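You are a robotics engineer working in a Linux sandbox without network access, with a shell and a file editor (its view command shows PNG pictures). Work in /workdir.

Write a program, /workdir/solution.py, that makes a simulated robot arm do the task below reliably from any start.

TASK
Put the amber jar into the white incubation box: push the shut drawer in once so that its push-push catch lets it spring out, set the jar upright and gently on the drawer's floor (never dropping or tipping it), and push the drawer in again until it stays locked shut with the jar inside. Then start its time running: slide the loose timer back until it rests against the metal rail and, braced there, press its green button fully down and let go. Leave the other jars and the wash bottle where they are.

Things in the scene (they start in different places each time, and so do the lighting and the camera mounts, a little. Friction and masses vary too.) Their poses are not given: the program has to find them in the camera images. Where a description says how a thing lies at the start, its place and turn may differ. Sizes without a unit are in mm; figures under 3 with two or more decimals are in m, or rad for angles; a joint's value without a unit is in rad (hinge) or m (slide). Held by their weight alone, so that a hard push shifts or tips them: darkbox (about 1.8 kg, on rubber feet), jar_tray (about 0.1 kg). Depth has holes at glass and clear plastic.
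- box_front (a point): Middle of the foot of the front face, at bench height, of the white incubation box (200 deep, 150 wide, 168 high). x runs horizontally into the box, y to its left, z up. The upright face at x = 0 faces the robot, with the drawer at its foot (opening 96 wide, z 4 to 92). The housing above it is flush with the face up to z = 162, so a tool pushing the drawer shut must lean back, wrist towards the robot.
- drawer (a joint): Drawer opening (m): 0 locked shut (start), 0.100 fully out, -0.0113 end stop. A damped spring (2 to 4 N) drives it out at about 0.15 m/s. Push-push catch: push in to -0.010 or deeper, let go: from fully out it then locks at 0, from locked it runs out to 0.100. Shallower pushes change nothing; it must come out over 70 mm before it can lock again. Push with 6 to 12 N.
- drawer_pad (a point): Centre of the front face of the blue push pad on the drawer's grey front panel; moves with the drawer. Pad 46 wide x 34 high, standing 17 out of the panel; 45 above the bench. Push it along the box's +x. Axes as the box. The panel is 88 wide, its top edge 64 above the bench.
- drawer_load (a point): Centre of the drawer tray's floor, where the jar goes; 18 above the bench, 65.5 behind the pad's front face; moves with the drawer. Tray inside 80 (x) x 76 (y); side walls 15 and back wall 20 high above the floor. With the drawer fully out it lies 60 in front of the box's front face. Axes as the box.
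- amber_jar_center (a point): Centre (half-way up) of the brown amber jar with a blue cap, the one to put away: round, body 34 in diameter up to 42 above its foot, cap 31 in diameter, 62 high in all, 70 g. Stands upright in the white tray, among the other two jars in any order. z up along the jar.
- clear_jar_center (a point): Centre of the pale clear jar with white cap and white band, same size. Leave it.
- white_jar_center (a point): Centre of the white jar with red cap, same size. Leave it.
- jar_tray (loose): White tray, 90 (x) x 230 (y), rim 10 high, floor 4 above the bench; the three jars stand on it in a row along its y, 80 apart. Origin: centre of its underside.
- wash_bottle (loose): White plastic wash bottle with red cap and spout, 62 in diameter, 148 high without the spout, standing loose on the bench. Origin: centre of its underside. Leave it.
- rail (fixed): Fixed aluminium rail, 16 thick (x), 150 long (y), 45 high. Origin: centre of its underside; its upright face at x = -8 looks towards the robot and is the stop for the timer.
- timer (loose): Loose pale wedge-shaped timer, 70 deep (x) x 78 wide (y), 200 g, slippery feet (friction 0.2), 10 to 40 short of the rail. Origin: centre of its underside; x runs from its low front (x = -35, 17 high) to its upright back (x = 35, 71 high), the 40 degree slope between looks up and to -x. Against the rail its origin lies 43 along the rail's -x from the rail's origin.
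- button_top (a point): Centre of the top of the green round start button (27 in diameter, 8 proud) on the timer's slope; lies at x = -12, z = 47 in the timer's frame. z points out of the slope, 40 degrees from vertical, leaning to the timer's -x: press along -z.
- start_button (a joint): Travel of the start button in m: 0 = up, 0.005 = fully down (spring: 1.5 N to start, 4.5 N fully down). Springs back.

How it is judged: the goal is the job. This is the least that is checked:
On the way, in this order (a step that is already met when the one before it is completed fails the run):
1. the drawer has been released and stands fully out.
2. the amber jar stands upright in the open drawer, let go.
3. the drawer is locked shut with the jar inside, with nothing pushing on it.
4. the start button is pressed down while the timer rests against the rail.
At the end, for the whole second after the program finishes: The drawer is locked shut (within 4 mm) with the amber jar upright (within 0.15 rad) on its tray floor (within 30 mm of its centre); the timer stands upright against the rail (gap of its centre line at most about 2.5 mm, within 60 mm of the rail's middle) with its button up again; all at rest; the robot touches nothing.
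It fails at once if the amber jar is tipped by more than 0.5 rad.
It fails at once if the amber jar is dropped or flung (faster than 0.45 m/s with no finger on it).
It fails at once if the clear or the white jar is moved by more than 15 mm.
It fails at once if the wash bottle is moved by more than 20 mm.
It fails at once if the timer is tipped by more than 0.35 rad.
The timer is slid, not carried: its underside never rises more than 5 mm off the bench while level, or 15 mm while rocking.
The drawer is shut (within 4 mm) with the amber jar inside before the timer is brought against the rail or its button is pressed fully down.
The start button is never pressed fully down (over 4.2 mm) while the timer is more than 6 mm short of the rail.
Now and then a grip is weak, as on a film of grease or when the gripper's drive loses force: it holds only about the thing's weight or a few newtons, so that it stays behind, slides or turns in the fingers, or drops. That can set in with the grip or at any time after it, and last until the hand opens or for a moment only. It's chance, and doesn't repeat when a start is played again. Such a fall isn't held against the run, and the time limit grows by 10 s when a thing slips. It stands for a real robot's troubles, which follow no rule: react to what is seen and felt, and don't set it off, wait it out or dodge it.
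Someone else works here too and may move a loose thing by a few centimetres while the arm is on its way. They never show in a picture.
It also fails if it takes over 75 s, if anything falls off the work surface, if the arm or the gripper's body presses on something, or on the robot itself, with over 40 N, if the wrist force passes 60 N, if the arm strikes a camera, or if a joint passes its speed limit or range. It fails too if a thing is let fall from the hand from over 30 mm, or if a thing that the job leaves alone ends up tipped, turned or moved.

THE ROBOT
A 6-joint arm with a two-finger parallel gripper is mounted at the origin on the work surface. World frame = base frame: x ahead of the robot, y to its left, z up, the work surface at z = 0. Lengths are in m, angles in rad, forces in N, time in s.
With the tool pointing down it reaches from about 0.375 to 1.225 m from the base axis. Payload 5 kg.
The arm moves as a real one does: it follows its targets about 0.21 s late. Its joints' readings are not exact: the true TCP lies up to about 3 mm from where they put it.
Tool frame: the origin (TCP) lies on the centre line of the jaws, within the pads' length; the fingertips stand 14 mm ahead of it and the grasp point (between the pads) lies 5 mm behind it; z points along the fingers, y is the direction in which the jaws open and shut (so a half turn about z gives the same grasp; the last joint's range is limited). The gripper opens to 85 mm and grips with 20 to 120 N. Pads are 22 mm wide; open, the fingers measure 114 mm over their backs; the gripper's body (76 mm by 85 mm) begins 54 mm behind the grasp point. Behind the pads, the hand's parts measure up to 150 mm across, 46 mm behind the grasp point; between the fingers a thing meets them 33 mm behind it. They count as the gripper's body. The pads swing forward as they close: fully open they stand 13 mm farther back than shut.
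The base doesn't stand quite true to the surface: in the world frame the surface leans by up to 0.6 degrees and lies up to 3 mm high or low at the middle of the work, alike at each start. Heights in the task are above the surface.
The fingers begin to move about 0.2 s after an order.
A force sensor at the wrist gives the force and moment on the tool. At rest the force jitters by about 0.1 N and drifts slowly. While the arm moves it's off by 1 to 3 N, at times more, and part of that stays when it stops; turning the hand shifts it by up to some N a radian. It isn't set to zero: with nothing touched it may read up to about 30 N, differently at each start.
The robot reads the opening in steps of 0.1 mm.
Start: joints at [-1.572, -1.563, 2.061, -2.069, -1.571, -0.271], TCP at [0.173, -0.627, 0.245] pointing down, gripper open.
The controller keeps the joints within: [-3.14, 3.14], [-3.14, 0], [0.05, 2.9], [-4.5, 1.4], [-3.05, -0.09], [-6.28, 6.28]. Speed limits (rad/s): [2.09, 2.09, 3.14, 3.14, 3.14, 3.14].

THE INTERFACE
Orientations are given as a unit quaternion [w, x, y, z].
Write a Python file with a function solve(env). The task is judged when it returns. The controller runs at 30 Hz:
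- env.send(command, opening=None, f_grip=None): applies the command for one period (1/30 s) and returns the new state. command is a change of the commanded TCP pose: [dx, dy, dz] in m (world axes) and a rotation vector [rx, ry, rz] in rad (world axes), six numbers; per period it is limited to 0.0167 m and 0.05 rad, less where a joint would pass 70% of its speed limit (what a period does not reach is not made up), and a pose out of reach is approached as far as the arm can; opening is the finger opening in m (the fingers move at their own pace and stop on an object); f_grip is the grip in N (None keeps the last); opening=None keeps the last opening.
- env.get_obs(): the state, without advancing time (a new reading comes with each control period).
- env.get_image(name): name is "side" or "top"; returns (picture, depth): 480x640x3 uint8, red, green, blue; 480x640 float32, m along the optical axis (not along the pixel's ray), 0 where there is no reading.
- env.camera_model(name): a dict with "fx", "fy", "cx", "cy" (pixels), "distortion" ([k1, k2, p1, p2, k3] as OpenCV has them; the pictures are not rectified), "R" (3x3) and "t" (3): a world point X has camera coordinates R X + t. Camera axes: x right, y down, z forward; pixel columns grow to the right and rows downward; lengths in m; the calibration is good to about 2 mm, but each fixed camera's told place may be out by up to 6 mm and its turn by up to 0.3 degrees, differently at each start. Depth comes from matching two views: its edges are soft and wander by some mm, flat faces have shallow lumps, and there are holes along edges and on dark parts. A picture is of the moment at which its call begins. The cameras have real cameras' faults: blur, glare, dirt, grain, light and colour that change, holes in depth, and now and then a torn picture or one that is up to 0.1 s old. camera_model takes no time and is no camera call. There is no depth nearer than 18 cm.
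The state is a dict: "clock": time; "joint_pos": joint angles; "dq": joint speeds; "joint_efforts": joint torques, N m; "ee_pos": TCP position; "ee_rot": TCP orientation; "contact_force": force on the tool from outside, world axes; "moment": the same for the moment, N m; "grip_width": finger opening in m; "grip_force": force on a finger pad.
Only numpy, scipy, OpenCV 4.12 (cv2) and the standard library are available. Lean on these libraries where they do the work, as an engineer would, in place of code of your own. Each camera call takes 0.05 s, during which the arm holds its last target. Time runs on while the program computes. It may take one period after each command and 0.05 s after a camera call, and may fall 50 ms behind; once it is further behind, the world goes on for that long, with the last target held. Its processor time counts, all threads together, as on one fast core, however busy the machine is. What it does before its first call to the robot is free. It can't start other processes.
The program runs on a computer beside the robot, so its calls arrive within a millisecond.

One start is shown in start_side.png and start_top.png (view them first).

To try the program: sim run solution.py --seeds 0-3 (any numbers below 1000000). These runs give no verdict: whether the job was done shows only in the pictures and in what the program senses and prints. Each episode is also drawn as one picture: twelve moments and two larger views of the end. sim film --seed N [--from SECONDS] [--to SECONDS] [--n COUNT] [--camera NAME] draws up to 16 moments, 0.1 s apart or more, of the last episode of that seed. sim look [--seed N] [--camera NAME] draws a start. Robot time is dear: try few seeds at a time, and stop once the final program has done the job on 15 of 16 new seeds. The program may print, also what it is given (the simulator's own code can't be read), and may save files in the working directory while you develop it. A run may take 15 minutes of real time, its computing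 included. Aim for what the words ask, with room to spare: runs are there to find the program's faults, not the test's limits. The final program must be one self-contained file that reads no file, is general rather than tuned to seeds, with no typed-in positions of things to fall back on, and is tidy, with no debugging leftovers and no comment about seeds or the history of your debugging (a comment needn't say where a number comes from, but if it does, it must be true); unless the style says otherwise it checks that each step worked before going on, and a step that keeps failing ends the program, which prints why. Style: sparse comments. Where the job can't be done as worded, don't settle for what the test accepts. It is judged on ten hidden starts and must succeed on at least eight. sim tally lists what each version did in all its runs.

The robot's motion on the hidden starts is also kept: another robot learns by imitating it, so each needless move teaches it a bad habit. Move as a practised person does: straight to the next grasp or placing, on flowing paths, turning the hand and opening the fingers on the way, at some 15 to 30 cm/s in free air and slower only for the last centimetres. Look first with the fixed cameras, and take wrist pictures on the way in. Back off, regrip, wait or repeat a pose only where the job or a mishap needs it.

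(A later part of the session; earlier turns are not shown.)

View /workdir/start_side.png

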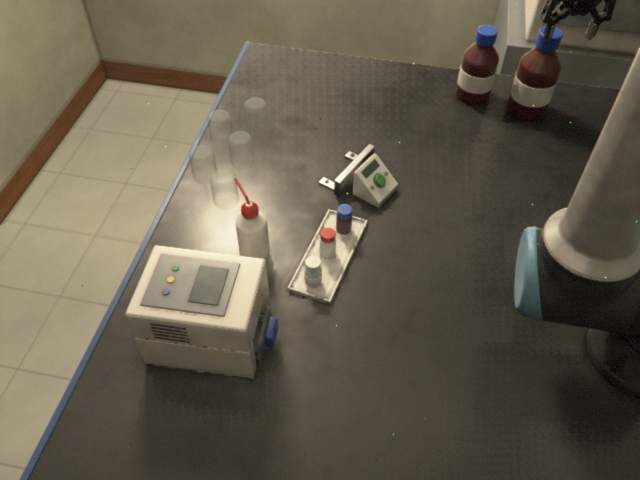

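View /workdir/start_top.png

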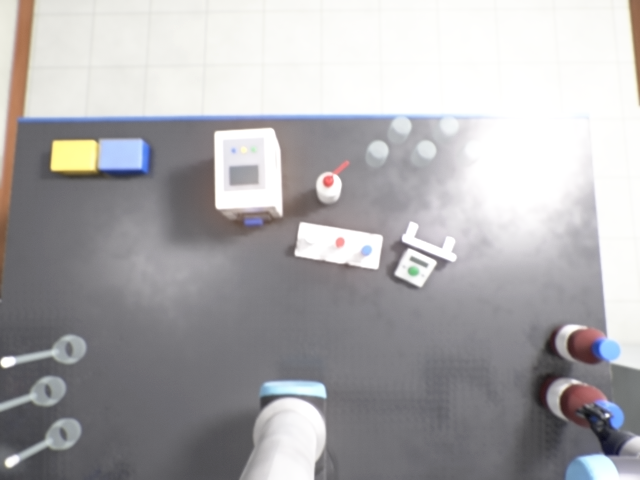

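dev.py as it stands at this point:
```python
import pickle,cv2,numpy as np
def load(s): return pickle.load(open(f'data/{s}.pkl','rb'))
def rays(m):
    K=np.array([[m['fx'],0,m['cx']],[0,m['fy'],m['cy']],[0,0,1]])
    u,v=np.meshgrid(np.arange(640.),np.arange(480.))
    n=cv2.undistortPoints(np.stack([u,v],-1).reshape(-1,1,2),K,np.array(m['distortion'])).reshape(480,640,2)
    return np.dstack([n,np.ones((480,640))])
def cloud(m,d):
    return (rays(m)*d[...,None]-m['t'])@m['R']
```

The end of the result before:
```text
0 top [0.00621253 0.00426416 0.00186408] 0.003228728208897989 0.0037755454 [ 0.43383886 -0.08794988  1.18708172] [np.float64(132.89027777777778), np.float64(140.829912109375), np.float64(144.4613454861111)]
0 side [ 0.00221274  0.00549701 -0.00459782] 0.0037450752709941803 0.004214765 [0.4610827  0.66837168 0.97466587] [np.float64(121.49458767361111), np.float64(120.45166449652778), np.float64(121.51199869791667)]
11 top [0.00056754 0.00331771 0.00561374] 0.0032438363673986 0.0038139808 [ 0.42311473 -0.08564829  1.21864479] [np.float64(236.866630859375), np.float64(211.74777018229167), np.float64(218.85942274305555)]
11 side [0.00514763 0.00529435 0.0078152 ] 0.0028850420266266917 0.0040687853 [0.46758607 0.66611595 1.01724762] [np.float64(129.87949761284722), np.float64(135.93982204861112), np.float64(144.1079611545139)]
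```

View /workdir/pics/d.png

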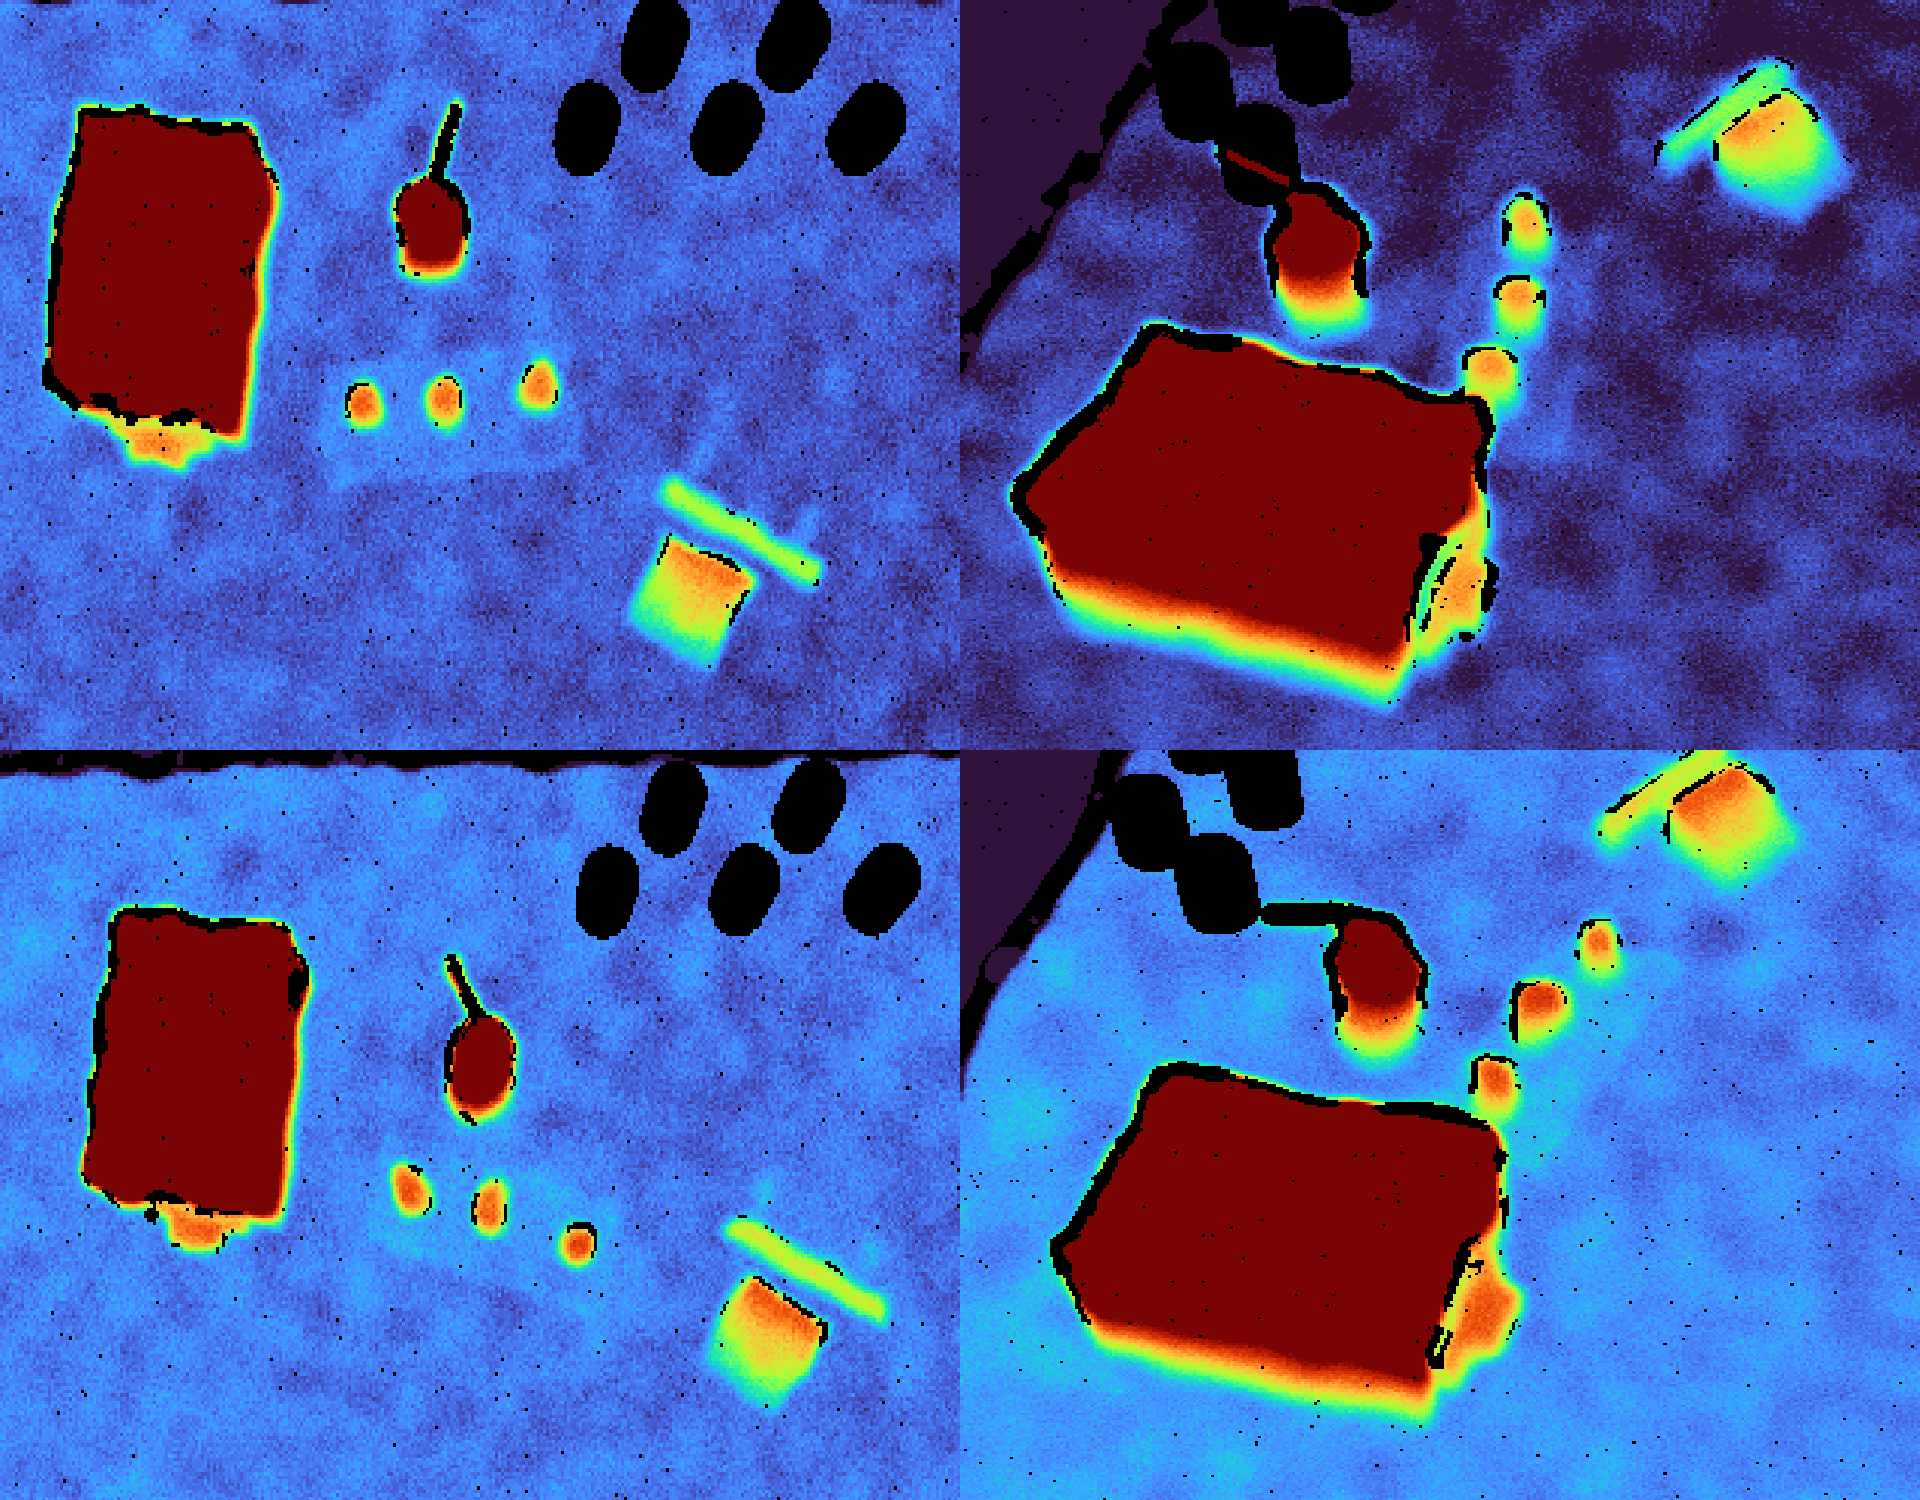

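```bash
cd /workdir; python3 - <<'E'
from dev import *
np.set_printoptions(precision=1,suppress=True,linewidth=200)
al=[]
for s in range(16):
    d=load(s); row=[]
    for c in('top','side'):
        D=np.array([i[1] for i in d[c]['ims']]); dep=np.where((D>0).all(0),D.mean(0),0)
        P=cloud(d[c]['model'],dep)
        m=(dep>0)&(abs(P[...,2])<.025)&(P[...,0]>.3)&(P[...,0]<.9)&(abs(P[...,1])<.5)
        Q=P[m];A=np.c_[Q[:,:2]-[.6,0],np.ones(len(Q))];k=np.ones(len(Q),bool)
        for _ in range(4):
            co=np.linalg.lstsq(A[k],Q[k,2],rcond=None)[0];k=abs(Q[:,2]-A@co)<.006
        row+=list(co*1e3)
        if c=='top':
            im=d[c]['ims'][2][0].astype(float)
            y=(im[...,0]-im[...,2]>50)&(im[...,1]-im[...,2]>50)&(abs(P[...,1]-.58)<.15)&(abs(P[...,0]-.85)<.1)&(P[...,2]>0.02)
            ye=P[y].mean(0)*1e3 if y.any() else np.zeros(3)*np.nan
    al.append(row+list(ye)); print(s,np.array(al[-1]))
al=np.array(al);print(np.nanmean(al,0),np.nanstd(al,0))
d=load(2);rows=[]
for c,sl in (('top',np.s_[190:300,190:450]),('side',np.s_[150:390,230:420])):
  row=[]
  for k in range(3):
    im,dep=d[c]['ims'][k];P=cloud(d[c]['model'],dep)
    h=cv2.applyColorMap(np.clip((P[...,2]+.01)/.1*255,0,255).astype(np.uint8),cv2.COLORMAP_TURBO); h[dep==0]=0
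    if k==2:h=im[...,::-1]
    f=640/h[sl].shape[1]
    row.append(cv2.resize(h[sl],None,fx=f,fy=f,interpolation=cv2.INTER_NEAREST))
  rows.append(np.hstack(row))
cv2.imwrite('pics/d.png',np.vstack(rows))
E
```

View /workdir/pics/d.png

```text
0 [  5.7   5.3   1.7   2.1   7.5  -5.2 862.2 640.7  52.3]
1 [  4.5   8.5  -8.1   5.    3.3   1.8 853.3 594.   33.9]
2 [  9.8   3.7   6.8  11.8   5.8   1.  862.2 641.2  50.4]
3 [  4.8   0.8  14.1   7.5  -2.1   5.8 838.9 655.8  52.8]
4 [  3.5   3.8  -6.    3.    6.1   0.6 855.2 633.9  43.9]
5 [  5.3   5.   -0.7   7.    7.3   5.6 832.4 621.8  34.9]
6 [  6.9  -0.1   2.9  10.3   2.7   6.2 850.8 633.7  48.5]
7 [  9.3   3.1   0.6   6.1   3.2   0.1 851.  632.5  49.9]
8 [  5.    4.    0.7   4.1   0.9   6.9 857.9 632.1  51. ]
9 [  6.    3.6  -0.1   3.2   9.   -6.9 846.1 609.5  38.6]
10 [  4.8   7.5   4.7   1.4   7.2  -2.1 856.  633.   54. ]
11 [  1.7   3.3   5.5   6.2   5.3   7.9 862.6 632.   51.9]
12 [  8.1   7.2  -1.4   6.1   3.    1.4 858.5 637.8  51.4]
13 [  8.9   4.2   8.6  -0.    3.8   0.1 860.7 640.2  58.9]
14 [  5.6   2.3   6.7   7.1   2.8  -2.8 851.4 637.3  56.5]
15 [  2.1   6.5  -4.1   3.8   3.4  -1.4 858.9 644.   46.3]
[  5.7   4.3   2.    5.3   4.3   1.2 853.6 632.5  48.4] [ 2.3  2.3  5.5  3.   2.7  4.2  8.3 13.8  7. ]
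```

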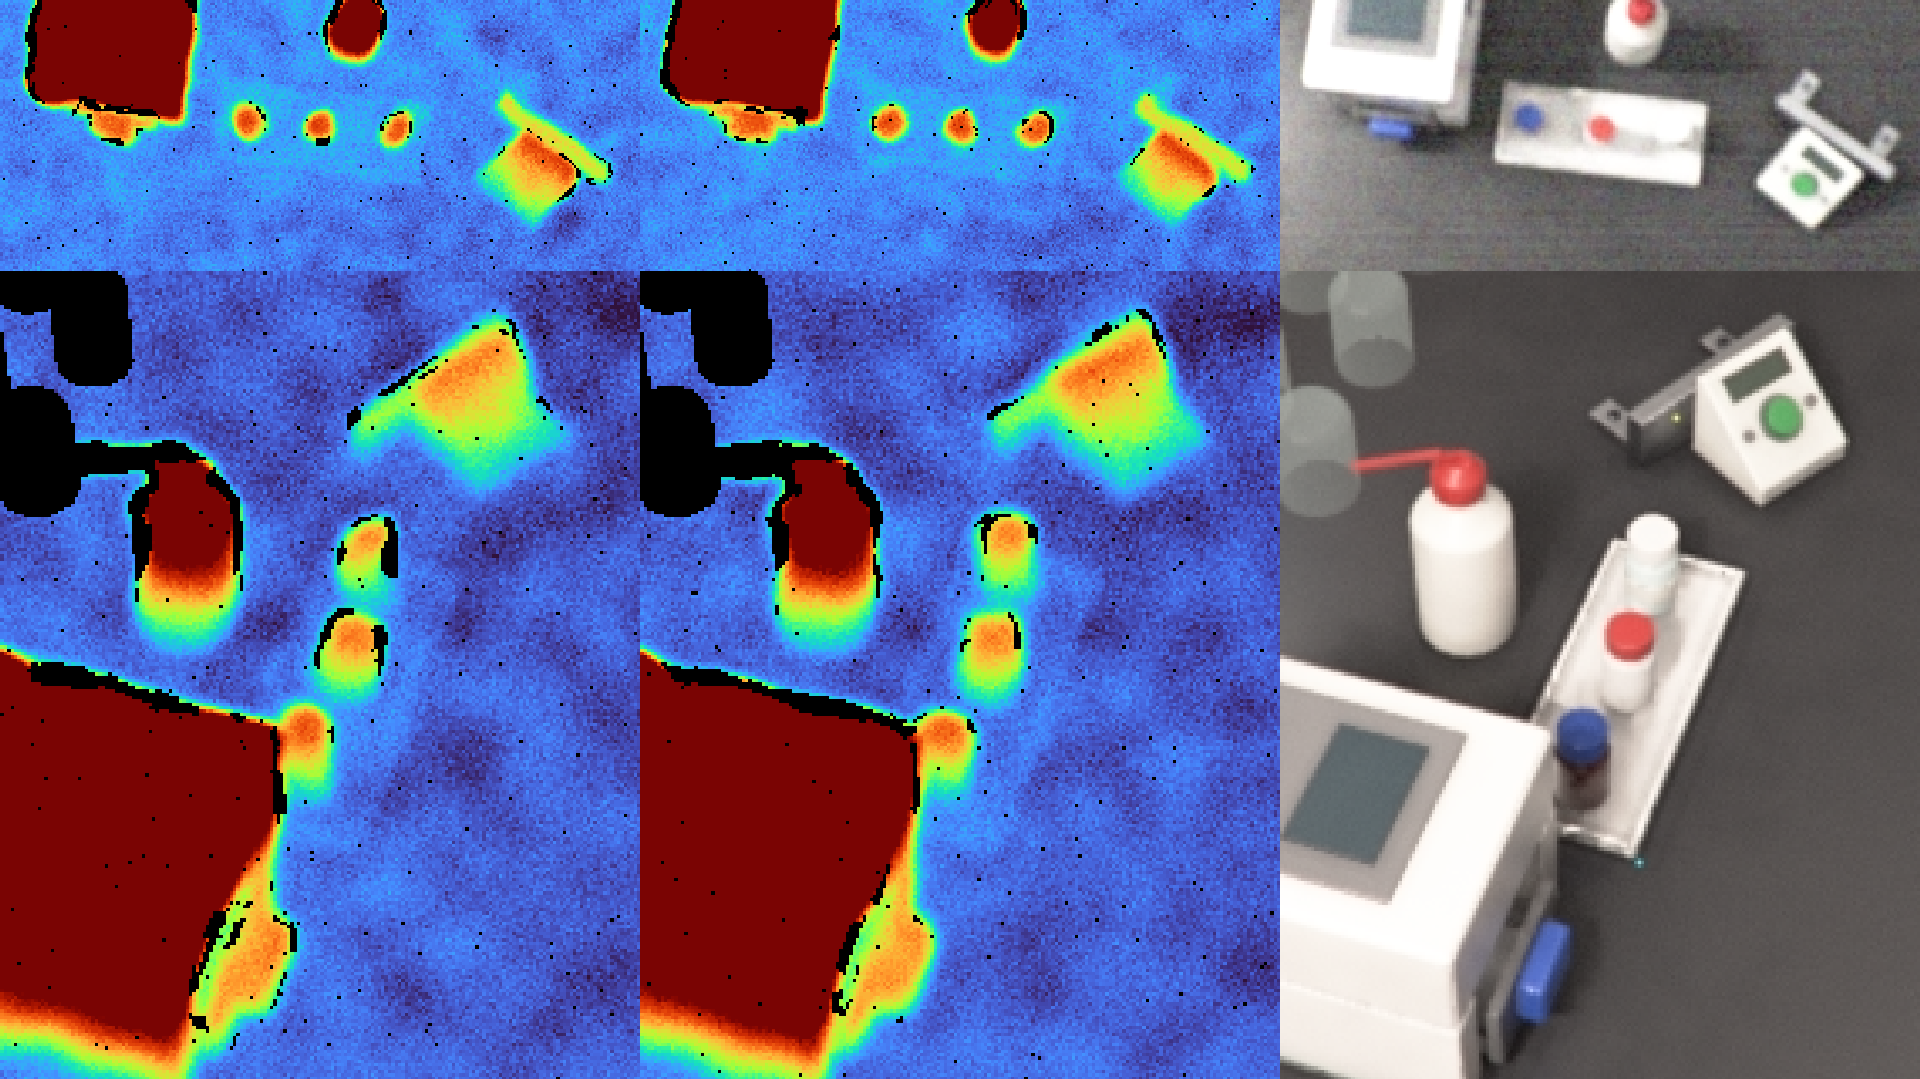

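```bash
cd /workdir; cat > t1.py <<'E'
from dev import *
from scipy.spatial.transform import Rotation as Ro
np.set_printoptions(precision=1,suppress=True,linewidth=200)
B=np.array([.0055,.0043,.0015])
def plane(P,dep):
    m=(dep>0)&(abs(P[...,2])<.025)&(P[...,0]>.3)&(P[...,0]<.9)&(abs(P[...,1])<.5)
    Q=P[m][::5];A=np.c_[Q[:,:2]-[.6,0],np.ones(len(Q))];k=np.ones(len(Q),bool)
    for _ in range(4):
        co=np.linalg.lstsq(A[k],Q[k,2],rcond=None)[0];k=abs(Q[:,2]-A@co)<.006
    return co
F=[]
for s in range(16):
    if s==11: continue
    d=load(s); f={}
    for c in('top','side'):
        m=d[c]['model']
        D=np.array([i[1] for i in d[c]['ims']]); dep=np.where((D>0).all(0),D.mean(0),0)
        P=cloud(m,dep); co=plane(P,dep)
        im=cv2.GaussianBlur(np.mean([i[0] for i in d[c]['ims']],0),(0,0),.7)
        g=im[...,1]-(im[...,0]+im[...,2])/2
        roi=(P[...,1]<-.1)&(P[...,1]>-.5)&(P[...,0]<.72)&(P[...,2]>.02)&(P[...,2]<.08)
        v,u=np.unravel_index(np.argmax(cv2.GaussianBlur(g*roi,(0,0),2)),g.shape)
        sl=np.s_[v-10:v+11,u-10:u+11]; w=np.clip(g[sl]/g[sl].max()-.35,0,.3)
        r=(rays(m)[sl]*w[...,None]).sum((0,1))/w.sum()
        f[c]=(r@m['R'],-m['R'].T@m['t'],co)
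    F.append(f)
for kt in (0,.5,1):
  for kz in (0,.3,.6,1):
    E=[]
    for f in F:
        p=[]
        for c in f:
            r,C,co=f[c]; e=co-B
            Rr=Ro.from_rotvec(kt*np.array([-e[1],e[0],0]))
            dz=(Rr.apply(np.array([.6,0,co[2]])-C)+C)[2]-B[2]
            r=Rr.apply(r); C=C-[0,0,kz*dz]
            p.append(C+r*(.047-C[2])/r[2])
        E.append((p[0]-p[1])[:2]*1e3)
    print(kt,kz,np.mean(E,0),np.std(E,0),np.abs(E).max(0))
E
python3 t1.py
```

```text
0 0 [ 0.  -2.7] [4.2 6.3] [ 7.4 14.9]
0 0.3 [ 0.  -2.4] [4.2 5.8] [ 7.2 12.3]
0 0.6 [ 0.  -2.1] [4.1 5.5] [7.  9.7]
0 1 [ 0.  -1.8] [4.1 5.7] [ 6.7 10.3]
0.5 0 [-0.4 -2.8] [3.8 4.6] [ 5.7 10. ]
0.5 0.3 [-0.4 -2.5] [3.8 4.3] [5.6 9.1]
0.5 0.6 [-0.4 -2.3] [3.7 4.4] [5.7 8.1]
0.5 1 [-0.4 -1.9] [3.7 4.9] [ 5.8 10.6]
1 0 [-0.8 -2.9] [4. 4.] [ 7.3 10. ]
1 0.3 [-0.8 -2.6] [4. 4.] [7.3 9. ]
1 0.6 [-0.8 -2.4] [4.  4.2] [7.3 8. ]
1 1 [-0.8 -2. ] [4.  4.8] [ 7.3 10.9]
```

```bash
cd /workdir; cat > exp1.py <<'E'
import numpy as np, pickle
from scipy.spatial.transform import Rotation as Ro
def solve(env):
    L=[]; o=env.get_obs(); p=o['ee_pos'].copy(); R=Ro.from_quat(o['ee_rot'],scalar_first=True)
    def step(d,r=(0,0,0),**k):
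        nonlocal o,p
        o=env.send(np.r_[d,r],**k); p=p+d
        L.append(np.r_[o['clock'],p,o['ee_pos'],o['contact_force'],o['grip_width'],o['grip_force']])
    def move(t,T,rot=np.zeros(3),**k):
        n=int(T*30); s=np.linspace(0,1,n+1); s=np.diff(3*s*s-2*s**3); d=np.array(t)-p
        for x in s: step(d*x,rot*x,**k)
    def touch():
        for _ in range(14): step(np.zeros(3))
        f0=o['contact_force'].copy()
        while p[2]>-.01 and o['contact_force'][2]-f0[2]<3: step(np.array([0,0,-.008/30]))
        print('touch',p,o['ee_pos'],o['clock'])
        for _ in range(10): step(np.zeros(3))
    rot=(Ro.from_quat([1,0,0,0])*R.inv()).as_rotvec()
    move([.42,-.35,.15],1.8,rot,opening=0.)
    move([.42,-.35,.022],1); touch()
    move([.42,-.35,.06],.4); move([.45,.35,.04],3);move([.45,.35,.024],.3); touch()
    move([.45,.35,.06],.4); move([.75,.47,.04],1.5);move([.75,.47,.026],.3); touch()
    np.save('data/exp1.npy',L)
E
sim run exp1.py --seeds 2; python3 - <<'E'
import numpy as np
np.set_printoptions(precision=2,suppress=True,linewidth=200)
L=np.load('data/exp1.npy');L[:,1:7]*=1e3;L[:,10]*=1e3
print(L[:40:2]); 
for r in L[75:170]:print(r)
print(L[170:280:4])
E
```

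```text
seed 2: stopped at 4.75 s: the force at the wrist passed 60 N (4.75 s)
  peaks (forces smoothed over 0.04 s; joint_speed as a share of its limit): {'wrist_N': 60.93, 'joint_speed': 0.23}
  printed:
    touch [ 0.42       -0.35        0.01133333] [ 0.41999952 -0.35000102  0.01291693] 4.6
seed 2 drawn, picture: /workdir/pics/film_17_2.png
1 run
Traceback (most recent call last):
  File "<stdin>", line 3, in <module>
FileNotFoundError: [Errno 2] No such file or directory: 'data/exp1.npy'
```

```bash
cd /workdir; cat > exp1.py <<'E'
import numpy as np, pickle
from scipy.spatial.transform import Rotation as Ro
def solve(env):
    L=[]; o=env.get_obs(); p=o['ee_pos'].copy(); R=Ro.from_quat(o['ee_rot'],scalar_first=True)
    def step(d,r=(0,0,0),**k):
        nonlocal o,p
        o=env.send(np.r_[d,r],**k); p=p+d
        L.append(np.r_[o['clock'],p,o['ee_pos'],o['contact_force'],o['grip_width'],o['grip_force']])
    def move(t,T,rot=np.zeros(3),**k):
        n=int(T*30); s=np.linspace(0,1,n+1); s=np.diff(3*s*s-2*s**3); d=np.array(t)-p
        for x in s: step(d*x,rot*x,**k)
    def touch():
        for _ in range(14): step(np.zeros(3))
        f0=o['contact_force'].copy()
        while p[2]>-.01 and o['contact_force'][2]-f0[2]<3: step(np.array([0,0,-.003/30]))
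        print('touch',p,o['ee_pos'],o['clock'])
        step(np.array([0,0,.002]))
        for _ in range(10): step(np.zeros(3))
    rot=(Ro.from_quat([1,0,0,0])*R.inv()).as_rotvec()
    try:
        move([.42,-.35,.15],1.8,rot,opening=0.)
        move([.42,-.35,.016],1); touch()
        move([.42,-.35,.06],.4); move([.45,.35,.04],3);move([.45,.35,.019],.4); touch()
        move([.45,.35,.06],.4); move([.75,.47,.04],1.5);move([.75,.47,.022],.4); touch()
        move([.75,.47,.03],.4,opening=.05);move([.75,.47,.018],.5); touch()
    finally: np.save('data/exp1.npy',L)
E
sim run exp1.py --seeds 2; python3 - <<'E'
import numpy as np
np.set_printoptions(precision=2,suppress=True,linewidth=200)
L=np.load('data/exp1.npy');L[:,1:7]*=1e3;L[:,10]*=1e3
for r in list(L[:40:2])+list(L[75:150])+list(L[150:290:4]):print(' '.join('%.2f'%x for x in r))
E
```

```text
seed 2: ran (19.53 s)
  peaks (forces smoothed over 0.04 s; joint_speed as a share of its limit): {'wrist_N': 13.78, 'joint_speed': 0.39}
  printed:
    touch [ 0.42   -0.35    0.0123] [ 0.4200111  -0.35002184  0.01292624] 4.5
    touch [0.45   0.35   0.0153] [0.45002386 0.35001168 0.01593492] 10.3667
    touch [0.75   0.47   0.0176] [0.75001703 0.47001159 0.01824974] 14.9667
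    touch [0.75   0.47   0.0145] [0.75002902 0.47002872 0.01519916] 17.8667
seed 2 drawn, picture: /workdir/pics/film_18_2.png
1 run
0.03 173.50 -626.22 245.25 173.25 -626.51 245.35 -0.48 -3.45 -13.31 85.43 0.00
0.10 175.45 -624.04 244.49 173.34 -626.44 245.33 -0.42 -3.49 -13.45 85.43 0.00
0.17 179.20 -619.83 243.04 173.78 -625.94 245.16 -0.82 -3.48 -13.13 85.43 0.00
0.23 184.61 -613.77 240.95 175.16 -624.42 244.64 -0.83 -3.96 -13.20 82.04 0.00
0.30 191.52 -606.02 238.28 177.81 -621.49 243.63 -1.19 -4.10 -13.42 73.21 0.00
0.37 199.79 -596.76 235.09 181.88 -616.99 242.07 -1.53 -4.19 -13.67 63.89 0.00
0.43 209.26 -586.15 231.43 187.41 -610.86 239.92 -1.23 -4.45 -14.13 54.09 0.00
0.50 219.79 -574.35 227.36 194.34 -603.27 237.31 -0.73 -4.36 -13.30 43.92 0.00
0.57 231.21 -561.55 222.95 202.58 -594.21 234.19 -0.37 -2.82 -13.05 33.52 0.00
0.63 243.39 -547.90 218.24 211.98 -583.85 230.60 -1.97 -2.88 -13.34 22.87 0.00
0.70 256.17 -533.58 213.30 222.43 -572.35 226.61 0.45 -3.37 -12.65 12.22 0.00
0.77 269.41 -518.75 208.19 233.77 -559.84 222.28 -0.29 -4.66 -13.86 2.18 0.00
0.83 282.94 -503.59 202.96 245.84 -546.51 217.66 -0.40 -4.11 -12.84 0.00 0.00
0.90 296.62 -488.25 197.67 258.50 -532.51 212.80 0.35 -4.63 -12.73 0.00 0.00
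0.97 310.31 -472.92 192.39 271.58 -518.00 207.77 -0.97 -3.29 -11.31 0.00 0.00
1.03 323.84 -457.75 187.16 284.94 -503.15 202.62 -0.23 -3.28 -12.77 0.00 0.00
1.10 337.07 -442.93 182.04 298.42 -488.14 197.41 -0.04 -3.44 -12.72 0.00 0.00
1.17 349.85 -428.61 177.10 311.87 -473.11 192.20 -0.84 -3.64 -13.13 0.00 0.00
1.23 362.03 -414.96 172.40 325.14 -458.25 187.06 -1.00 -3.97 -13.09 0.00 0.00
1.30 373.46 -402.15 167.98 338.06 -443.72 182.04 0.05 -4.48 -13.83 0.00 0.00
2.53 420.00 -350.00 39.50 420.35 -350.59 75.38 -0.51 -2.79 -12.99 0.00 0.00
2.57 420.00 -350.00 34.48 420.34 -350.58 69.13 -0.54 -2.88 -12.73 0.00 0.00
2.60 420.00 -350.00 29.94 420.33 -350.55 63.02 -0.24 -2.72 -13.19 0.00 0.00
2.63 420.00 -350.00 25.93 420.31 -350.52 57.09 -0.53 -3.42 -13.38 0.00 0.00
2.67 420.00 -350.00 22.51 420.28 -350.48 51.41 -1.29 -2.61 -14.08 0.00 0.00
2.70 420.00 -350.00 19.75 420.25 -350.43 46.03 -0.79 -3.01 -13.84 0.00 0.00
2.73 420.00 -350.00 17.71 420.21 -350.37 41.02 0.22 -2.15 -14.90 0.00 0.00
2.77 420.00 -350.00 16.44 420.19 -350.35 36.46 -0.52 -1.93 -14.77 0.00 0.00
2.80 420.00 -350.00 16.00 420.16 -350.30 32.37 -0.95 -2.80 -14.89 0.00 0.00
2.83 420.00 -350.00 16.00 420.09 -350.19 28.78 -1.15 -2.23 -14.74 0.00 0.00
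2.87 420.00 -350.00 16.00 420.03 -350.10 25.80 -0.86 -2.49 -14.00 0.00 0.00
2.90 420.00 -350.00 16.00 419.99 -350.03 23.40 -0.96 -2.16 -14.27 0.00 0.00
2.93 420.00 -350.00 16.00 419.97 -350.01 21.61 -0.62 -2.28 -14.01 0.00 0.00
2.97 420.00 -350.00 16.00 419.96 -349.98 20.16 -0.45 -2.97 -13.48 0.00 0.00
3.00 420.00 -350.00 16.00 419.95 -349.96 19.08 -0.30 -2.94 -13.40 0.00 0.00
3.03 420.00 -350.00 16.00 419.95 -349.96 18.27 -0.38 -2.93 -13.33 0.00 0.00
3.07 420.00 -350.00 16.00 419.96 -349.96 17.67 -0.59 -2.78 -13.43 0.00 0.00
3.10 420.00 -350.00 16.00 419.96 -349.97 17.22 -0.43 -2.75 -13.53 0.00 0.00
3.13 420.00 -350.00 16.00 419.97 -349.97 16.90 -0.39 -2.79 -13.22 0.00 0.00
3.17 420.00 -350.00 16.00 419.98 -349.98 16.66 -0.25 -2.71 -13.24 0.00 0.00
3.20 420.00 -350.00 16.00 419.98 -349.98 16.48 -0.48 -2.87 -13.13 0.00 0.00
3.23 420.00 -350.00 16.00 419.99 -349.99 16.36 -0.40 -3.08 -13.15 0.00 0.00
3.27 420.00 -350.00 16.00 419.99 -349.99 16.26 -0.46 -2.89 -13.15 0.00 0.00
3.30 420.00 -350.00 15.90 419.99 -349.99 16.19 -0.30 -2.92 -13.14 0.00 0.00
3.33 420.00 -350.00 15.80 419.99 -350.00 16.14 -0.32 -2.85 -13.05 0.00 0.00
3.37 420.00 -350.00 15.70 420.00 -350.00 16.09 -0.26 -2.82 -13.05 0.00 0.00
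3.40 420.00 -350.00 15.60 420.00 -350.00 16.03 -0.32 -2.87 -13.13 0.00 0.00
3.43 420.00 -350.00 15.50 420.00 -350.00 15.97 -0.26 -2.80 -13.14 0.00 0.00
3.47 420.00 -350.00 15.40 420.00 -350.00 15.90 -0.37 -2.87 -13.10 0.00 0.00
3.50 420.00 -350.00 15.30 420.00 -350.01 15.83 -0.28 -2.92 -13.03 0.00 0.00
3.53 420.00 -350.00 15.20 420.00 -350.00 15.74 -0.05 -2.88 -13.11 0.00 0.00
3.57 420.00 -350.00 15.10 420.00 -350.00 15.66 -0.37 -2.80 -13.01 0.00 0.00
3.60 420.00 -350.00 15.00 420.00 -350.00 15.57 -0.33 -2.87 -12.87 0.00 0.00
3.63 420.00 -350.00 14.90 420.00 -350.00 15.47 -0.27 -2.86 -12.99 0.00 0.00
3.67 420.00 -350.00 14.80 420.00 -350.00 15.38 -0.27 -3.01 -12.88 0.00 0.00
3.70 420.00 -350.00 14.70 420.00 -350.00 15.28 -0.38 -2.95 -12.97 0.00 0.00
3.73 420.00 -350.00 14.60 420.00 -350.00 15.19 -0.41 -2.98 -13.01 0.00 0.00
3.77 420.00 -350.00 14.50 420.00 -350.00 15.09 -0.59 -2.74 -13.01 0.00 0.00
3.80 420.00 -350.00 14.40 420.00 -350.00 14.99 -0.34 -2.76 -12.82 0.00 0.00
3.83 420.00 -350.00 14.30 420.00 -350.00 14.89 -0.53 -2.76 -12.95 0.00 0.00
3.87 420.00 -350.00 14.20 420.00 -350.00 14.79 -0.40 -2.86 -12.82 0.00 0.00
3.90 420.00 -350.00 14.10 420.00 -350.00 14.69 -0.44 -2.80 -12.94 0.00 0.00
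3.93 420.00 -350.00 14.00 420.00 -350.00 14.59 -0.36 -2.74 -12.99 0.00 0.00
3.97 420.00 -350.00 13.90 420.00 -350.00 14.49 -0.48 -2.80 -12.99 0.00 0.00
4.00 420.00 -350.00 13.80 420.00 -350.00 14.40 -0.33 -2.62 -12.97 0.00 0.00
4.03 420.00 -350.00 13.70 420.00 -350.00 14.29 -0.26 -2.87 -13.17 0.00 0.00
4.07 420.00 -350.00 13.60 420.00 -350.00 14.19 -0.12 -2.91 -13.15 0.00 0.00
4.10 420.00 -350.00 13.50 420.00 -350.00 14.09 -0.28 -2.94 -13.03 0.00 0.00
4.13 420.00 -350.00 13.40 420.00 -350.00 14.00 -0.41 -2.86 -12.96 0.00 0.00
4.17 420.00 -350.00 13.30 420.00 -350.00 13.90 -0.69 -2.86 -13.10 0.00 0.00
4.20 420.00 -350.00 13.20 420.00 -350.00 13.80 -0.54 -2.83 -12.91 0.00 0.00
4.23 420.00 -350.00 13.10 420.00 -350.00 13.69 -0.62 -2.78 -12.84 0.00 0.00
4.27 420.00 -350.00 13.00 420.00 -350.00 13.60 -0.23 -2.78 -13.01 0.00 0.00
4.30 420.00 -350.00 12.90 420.00 -350.00 13.50 -0.25 -2.86 -13.01 0.00 0.00
4.33 420.00 -350.00 12.80 420.00 -350.00 13.40 -0.14 -2.77 -13.01 0.00 0.00
4.37 420.00 -350.00 12.70 420.00 -350.00 13.29 -0.32 -2.83 -13.03 0.00 0.00
4.40 420.00 -350.00 12.60 420.00 -350.00 13.20 -0.26 -2.69 -13.06 0.00 0.00
4.43 420.00 -350.00 12.50 420.00 -350.00 13.09 -0.22 -2.72 -12.96 0.00 0.00
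4.47 420.00 -350.00 12.40 420.00 -350.00 12.99 -0.31 -2.44 -12.54 0.00 0.25
4.50 420.00 -350.00 12.30 420.01 -350.02 12.93 -2.84 0.54 -4.35 0.00 4.25
4.53 420.00 -350.00 14.30 420.02 -350.05 12.89 -4.79 2.73 1.64 0.00 7.28
4.57 420.00 -350.00 14.30 420.02 -350.06 12.91 -4.21 2.54 -0.16 0.00 6.43
4.60 420.00 -350.00 14.30 420.01 -350.01 13.01 -0.43 -2.36 -12.59 0.00 0.20
4.63 420.00 -350.00 14.30 419.98 -349.97 13.16 -0.29 -2.64 -12.95 0.00 0.00
4.67 420.00 -350.00 14.30 419.99 -349.98 13.37 -0.18 -2.67 -12.89 0.00 0.00
4.70 420.00 -350.00 14.30 420.00 -350.00 13.57 -0.36 -2.88 -12.80 0.00 0.00
4.73 420.00 -350.00 14.30 420.01 -350.01 13.73 -0.06 -2.76 -12.84 0.00 0.00
4.77 420.00 -350.00 14.30 420.01 -350.02 13.87 -0.19 -2.60 -13.12 0.00 0.00
4.80 420.00 -350.00 14.30 420.02 -350.03 13.99 -0.21 -2.66 -13.20 0.00 0.00
4.83 420.00 -350.00 14.30 420.01 -350.02 14.06 -0.07 -2.62 -13.13 0.00 0.00
4.87 420.00 -350.00 14.30 420.00 -350.01 14.12 -0.21 -2.72 -13.22 0.00 0.00
4.90 420.00 -350.00 15.20 420.00 -350.01 14.17 -0.28 -2.75 -13.28 0.00 0.00
4.93 420.00 -350.00 17.69 420.00 -350.00 14.23 -0.23 -2.81 -13.36 0.00 0.00
4.97 420.00 -350.00 21.44 419.96 -349.95 14.39 -0.39 -2.83 -13.65 0.00 0.00
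5.00 420.00 -350.00 26.15 419.94 -349.93 14.90 -0.52 -2.72 -14.65 0.00 0.00
5.03 420.00 -350.00 31.49 419.91 -349.89 15.92 -0.80 -2.61 -14.79 0.00 0.00
5.17 420.00 -350.00 52.86 419.91 -349.92 26.53 -0.84 -3.07 -14.56 0.00 0.00
5.30 420.01 -349.74 59.99 420.14 -350.23 43.30 -0.68 -2.51 -13.50 0.00 0.00
5.43 420.27 -343.76 59.82 420.25 -349.79 54.38 -0.66 -2.75 -12.66 0.00 0.00
5.57 420.84 -330.40 59.44 420.35 -345.40 58.23 -0.89 -2.87 -12.96 0.00 0.00
5.70 421.70 -310.40 58.87 420.75 -334.93 59.09 -0.14 -3.34 -13.23 0.00 0.00
5.83 422.81 -284.51 58.13 421.61 -318.15 59.03 -0.25 -2.88 -13.28 0.00 0.00
5.97 424.14 -253.45 57.24 422.77 -295.21 58.51 -1.39 -2.77 -13.32 0.00 0.00
6.10 425.66 -217.97 56.23 424.23 -266.79 57.76 -1.05 -3.17 -13.70 0.00 0.00
6.23 427.34 -178.80 55.11 425.92 -233.59 56.85 -0.67 -3.42 -13.34 0.00 0.00
6.37 429.14 -136.68 53.91 427.80 -196.35 55.79 -0.60 -1.39 -13.39 0.00 0.00
6.50 431.04 -92.35 52.64 429.82 -155.83 54.62 -0.23 -3.59 -12.94 0.00 0.00
6.63 433.01 -46.54 51.33 431.92 -112.78 53.35 -1.50 -4.10 -13.61 0.00 0.00
6.77 435.00 -0.00 50.00 434.12 -68.02 52.08 1.21 -2.22 -13.49 0.00 0.00
6.90 436.99 46.54 48.67 436.13 -22.14 50.68 -0.73 -3.17 -12.56 0.00 0.00
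7.03 438.96 92.35 47.36 438.14 24.00 49.32 -0.41 -2.03 -13.20 0.00 0.00
7.17 440.86 136.68 46.09 440.10 69.71 48.09 0.53 -2.51 -12.97 0.00 0.00
7.30 442.66 178.80 44.89 441.93 114.33 46.88 0.14 -2.85 -12.33 0.00 0.00
7.43 444.34 217.97 43.77 443.64 157.16 45.72 -0.56 -3.58 -12.75 0.00 0.00
7.57 445.86 253.45 42.76 445.17 197.49 44.60 0.19 -2.58 -12.69 0.00 0.00
7.70 447.19 284.51 41.87 446.51 234.56 43.55 -0.39 -2.14 -13.65 0.00 0.00
7.83 448.30 310.40 41.13 447.66 267.63 42.58 -1.13 -4.21 -13.55 0.00 0.00
7.97 449.16 330.40 40.56 448.57 295.93 41.73 -0.61 -3.03 -13.13 0.00 0.00
8.10 449.73 343.76 40.18 449.26 318.69 41.03 0.32 -2.57 -11.96 0.00 0.00
8.23 449.99 349.74 40.01 449.73 335.16 40.54 -0.59 -2.27 -13.18 0.00 0.00
8.37 450.00 350.00 36.72 449.96 344.64 40.13 -0.66 -2.35 -13.06 0.00 0.00
8.50 450.00 350.00 26.90 450.09 348.39 37.47 -0.23 -3.12 -13.02 0.00 0.00
8.63 450.00 350.00 19.41 450.10 349.56 30.53 -0.16 -3.07 -13.45 0.00 0.00
8.77 450.00 350.00 19.00 449.97 349.84 23.55 -0.48 -2.84 -13.97 0.00 0.00
8.90 450.00 350.00 19.00 449.94 349.93 20.41 -0.24 -2.58 -13.37 0.00 0.00
9.03 450.00 350.00 19.00 449.97 349.97 19.41 -0.57 -2.67 -13.46 0.00 0.00
9.17 450.00 350.00 18.90 449.99 349.99 19.12 -0.44 -2.81 -13.31 0.00 0.00
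9.30 450.00 350.00 18.50 450.00 350.00 18.95 -0.43 -2.87 -13.30 0.00 0.00
9.43 450.00 350.00 18.10 450.00 350.00 18.65 -0.32 -2.51 -13.08 0.00 0.00
9.57 450.00 350.00 17.70 450.00 350.00 18.28 -0.42 -2.83 -13.09 0.00 0.00
```

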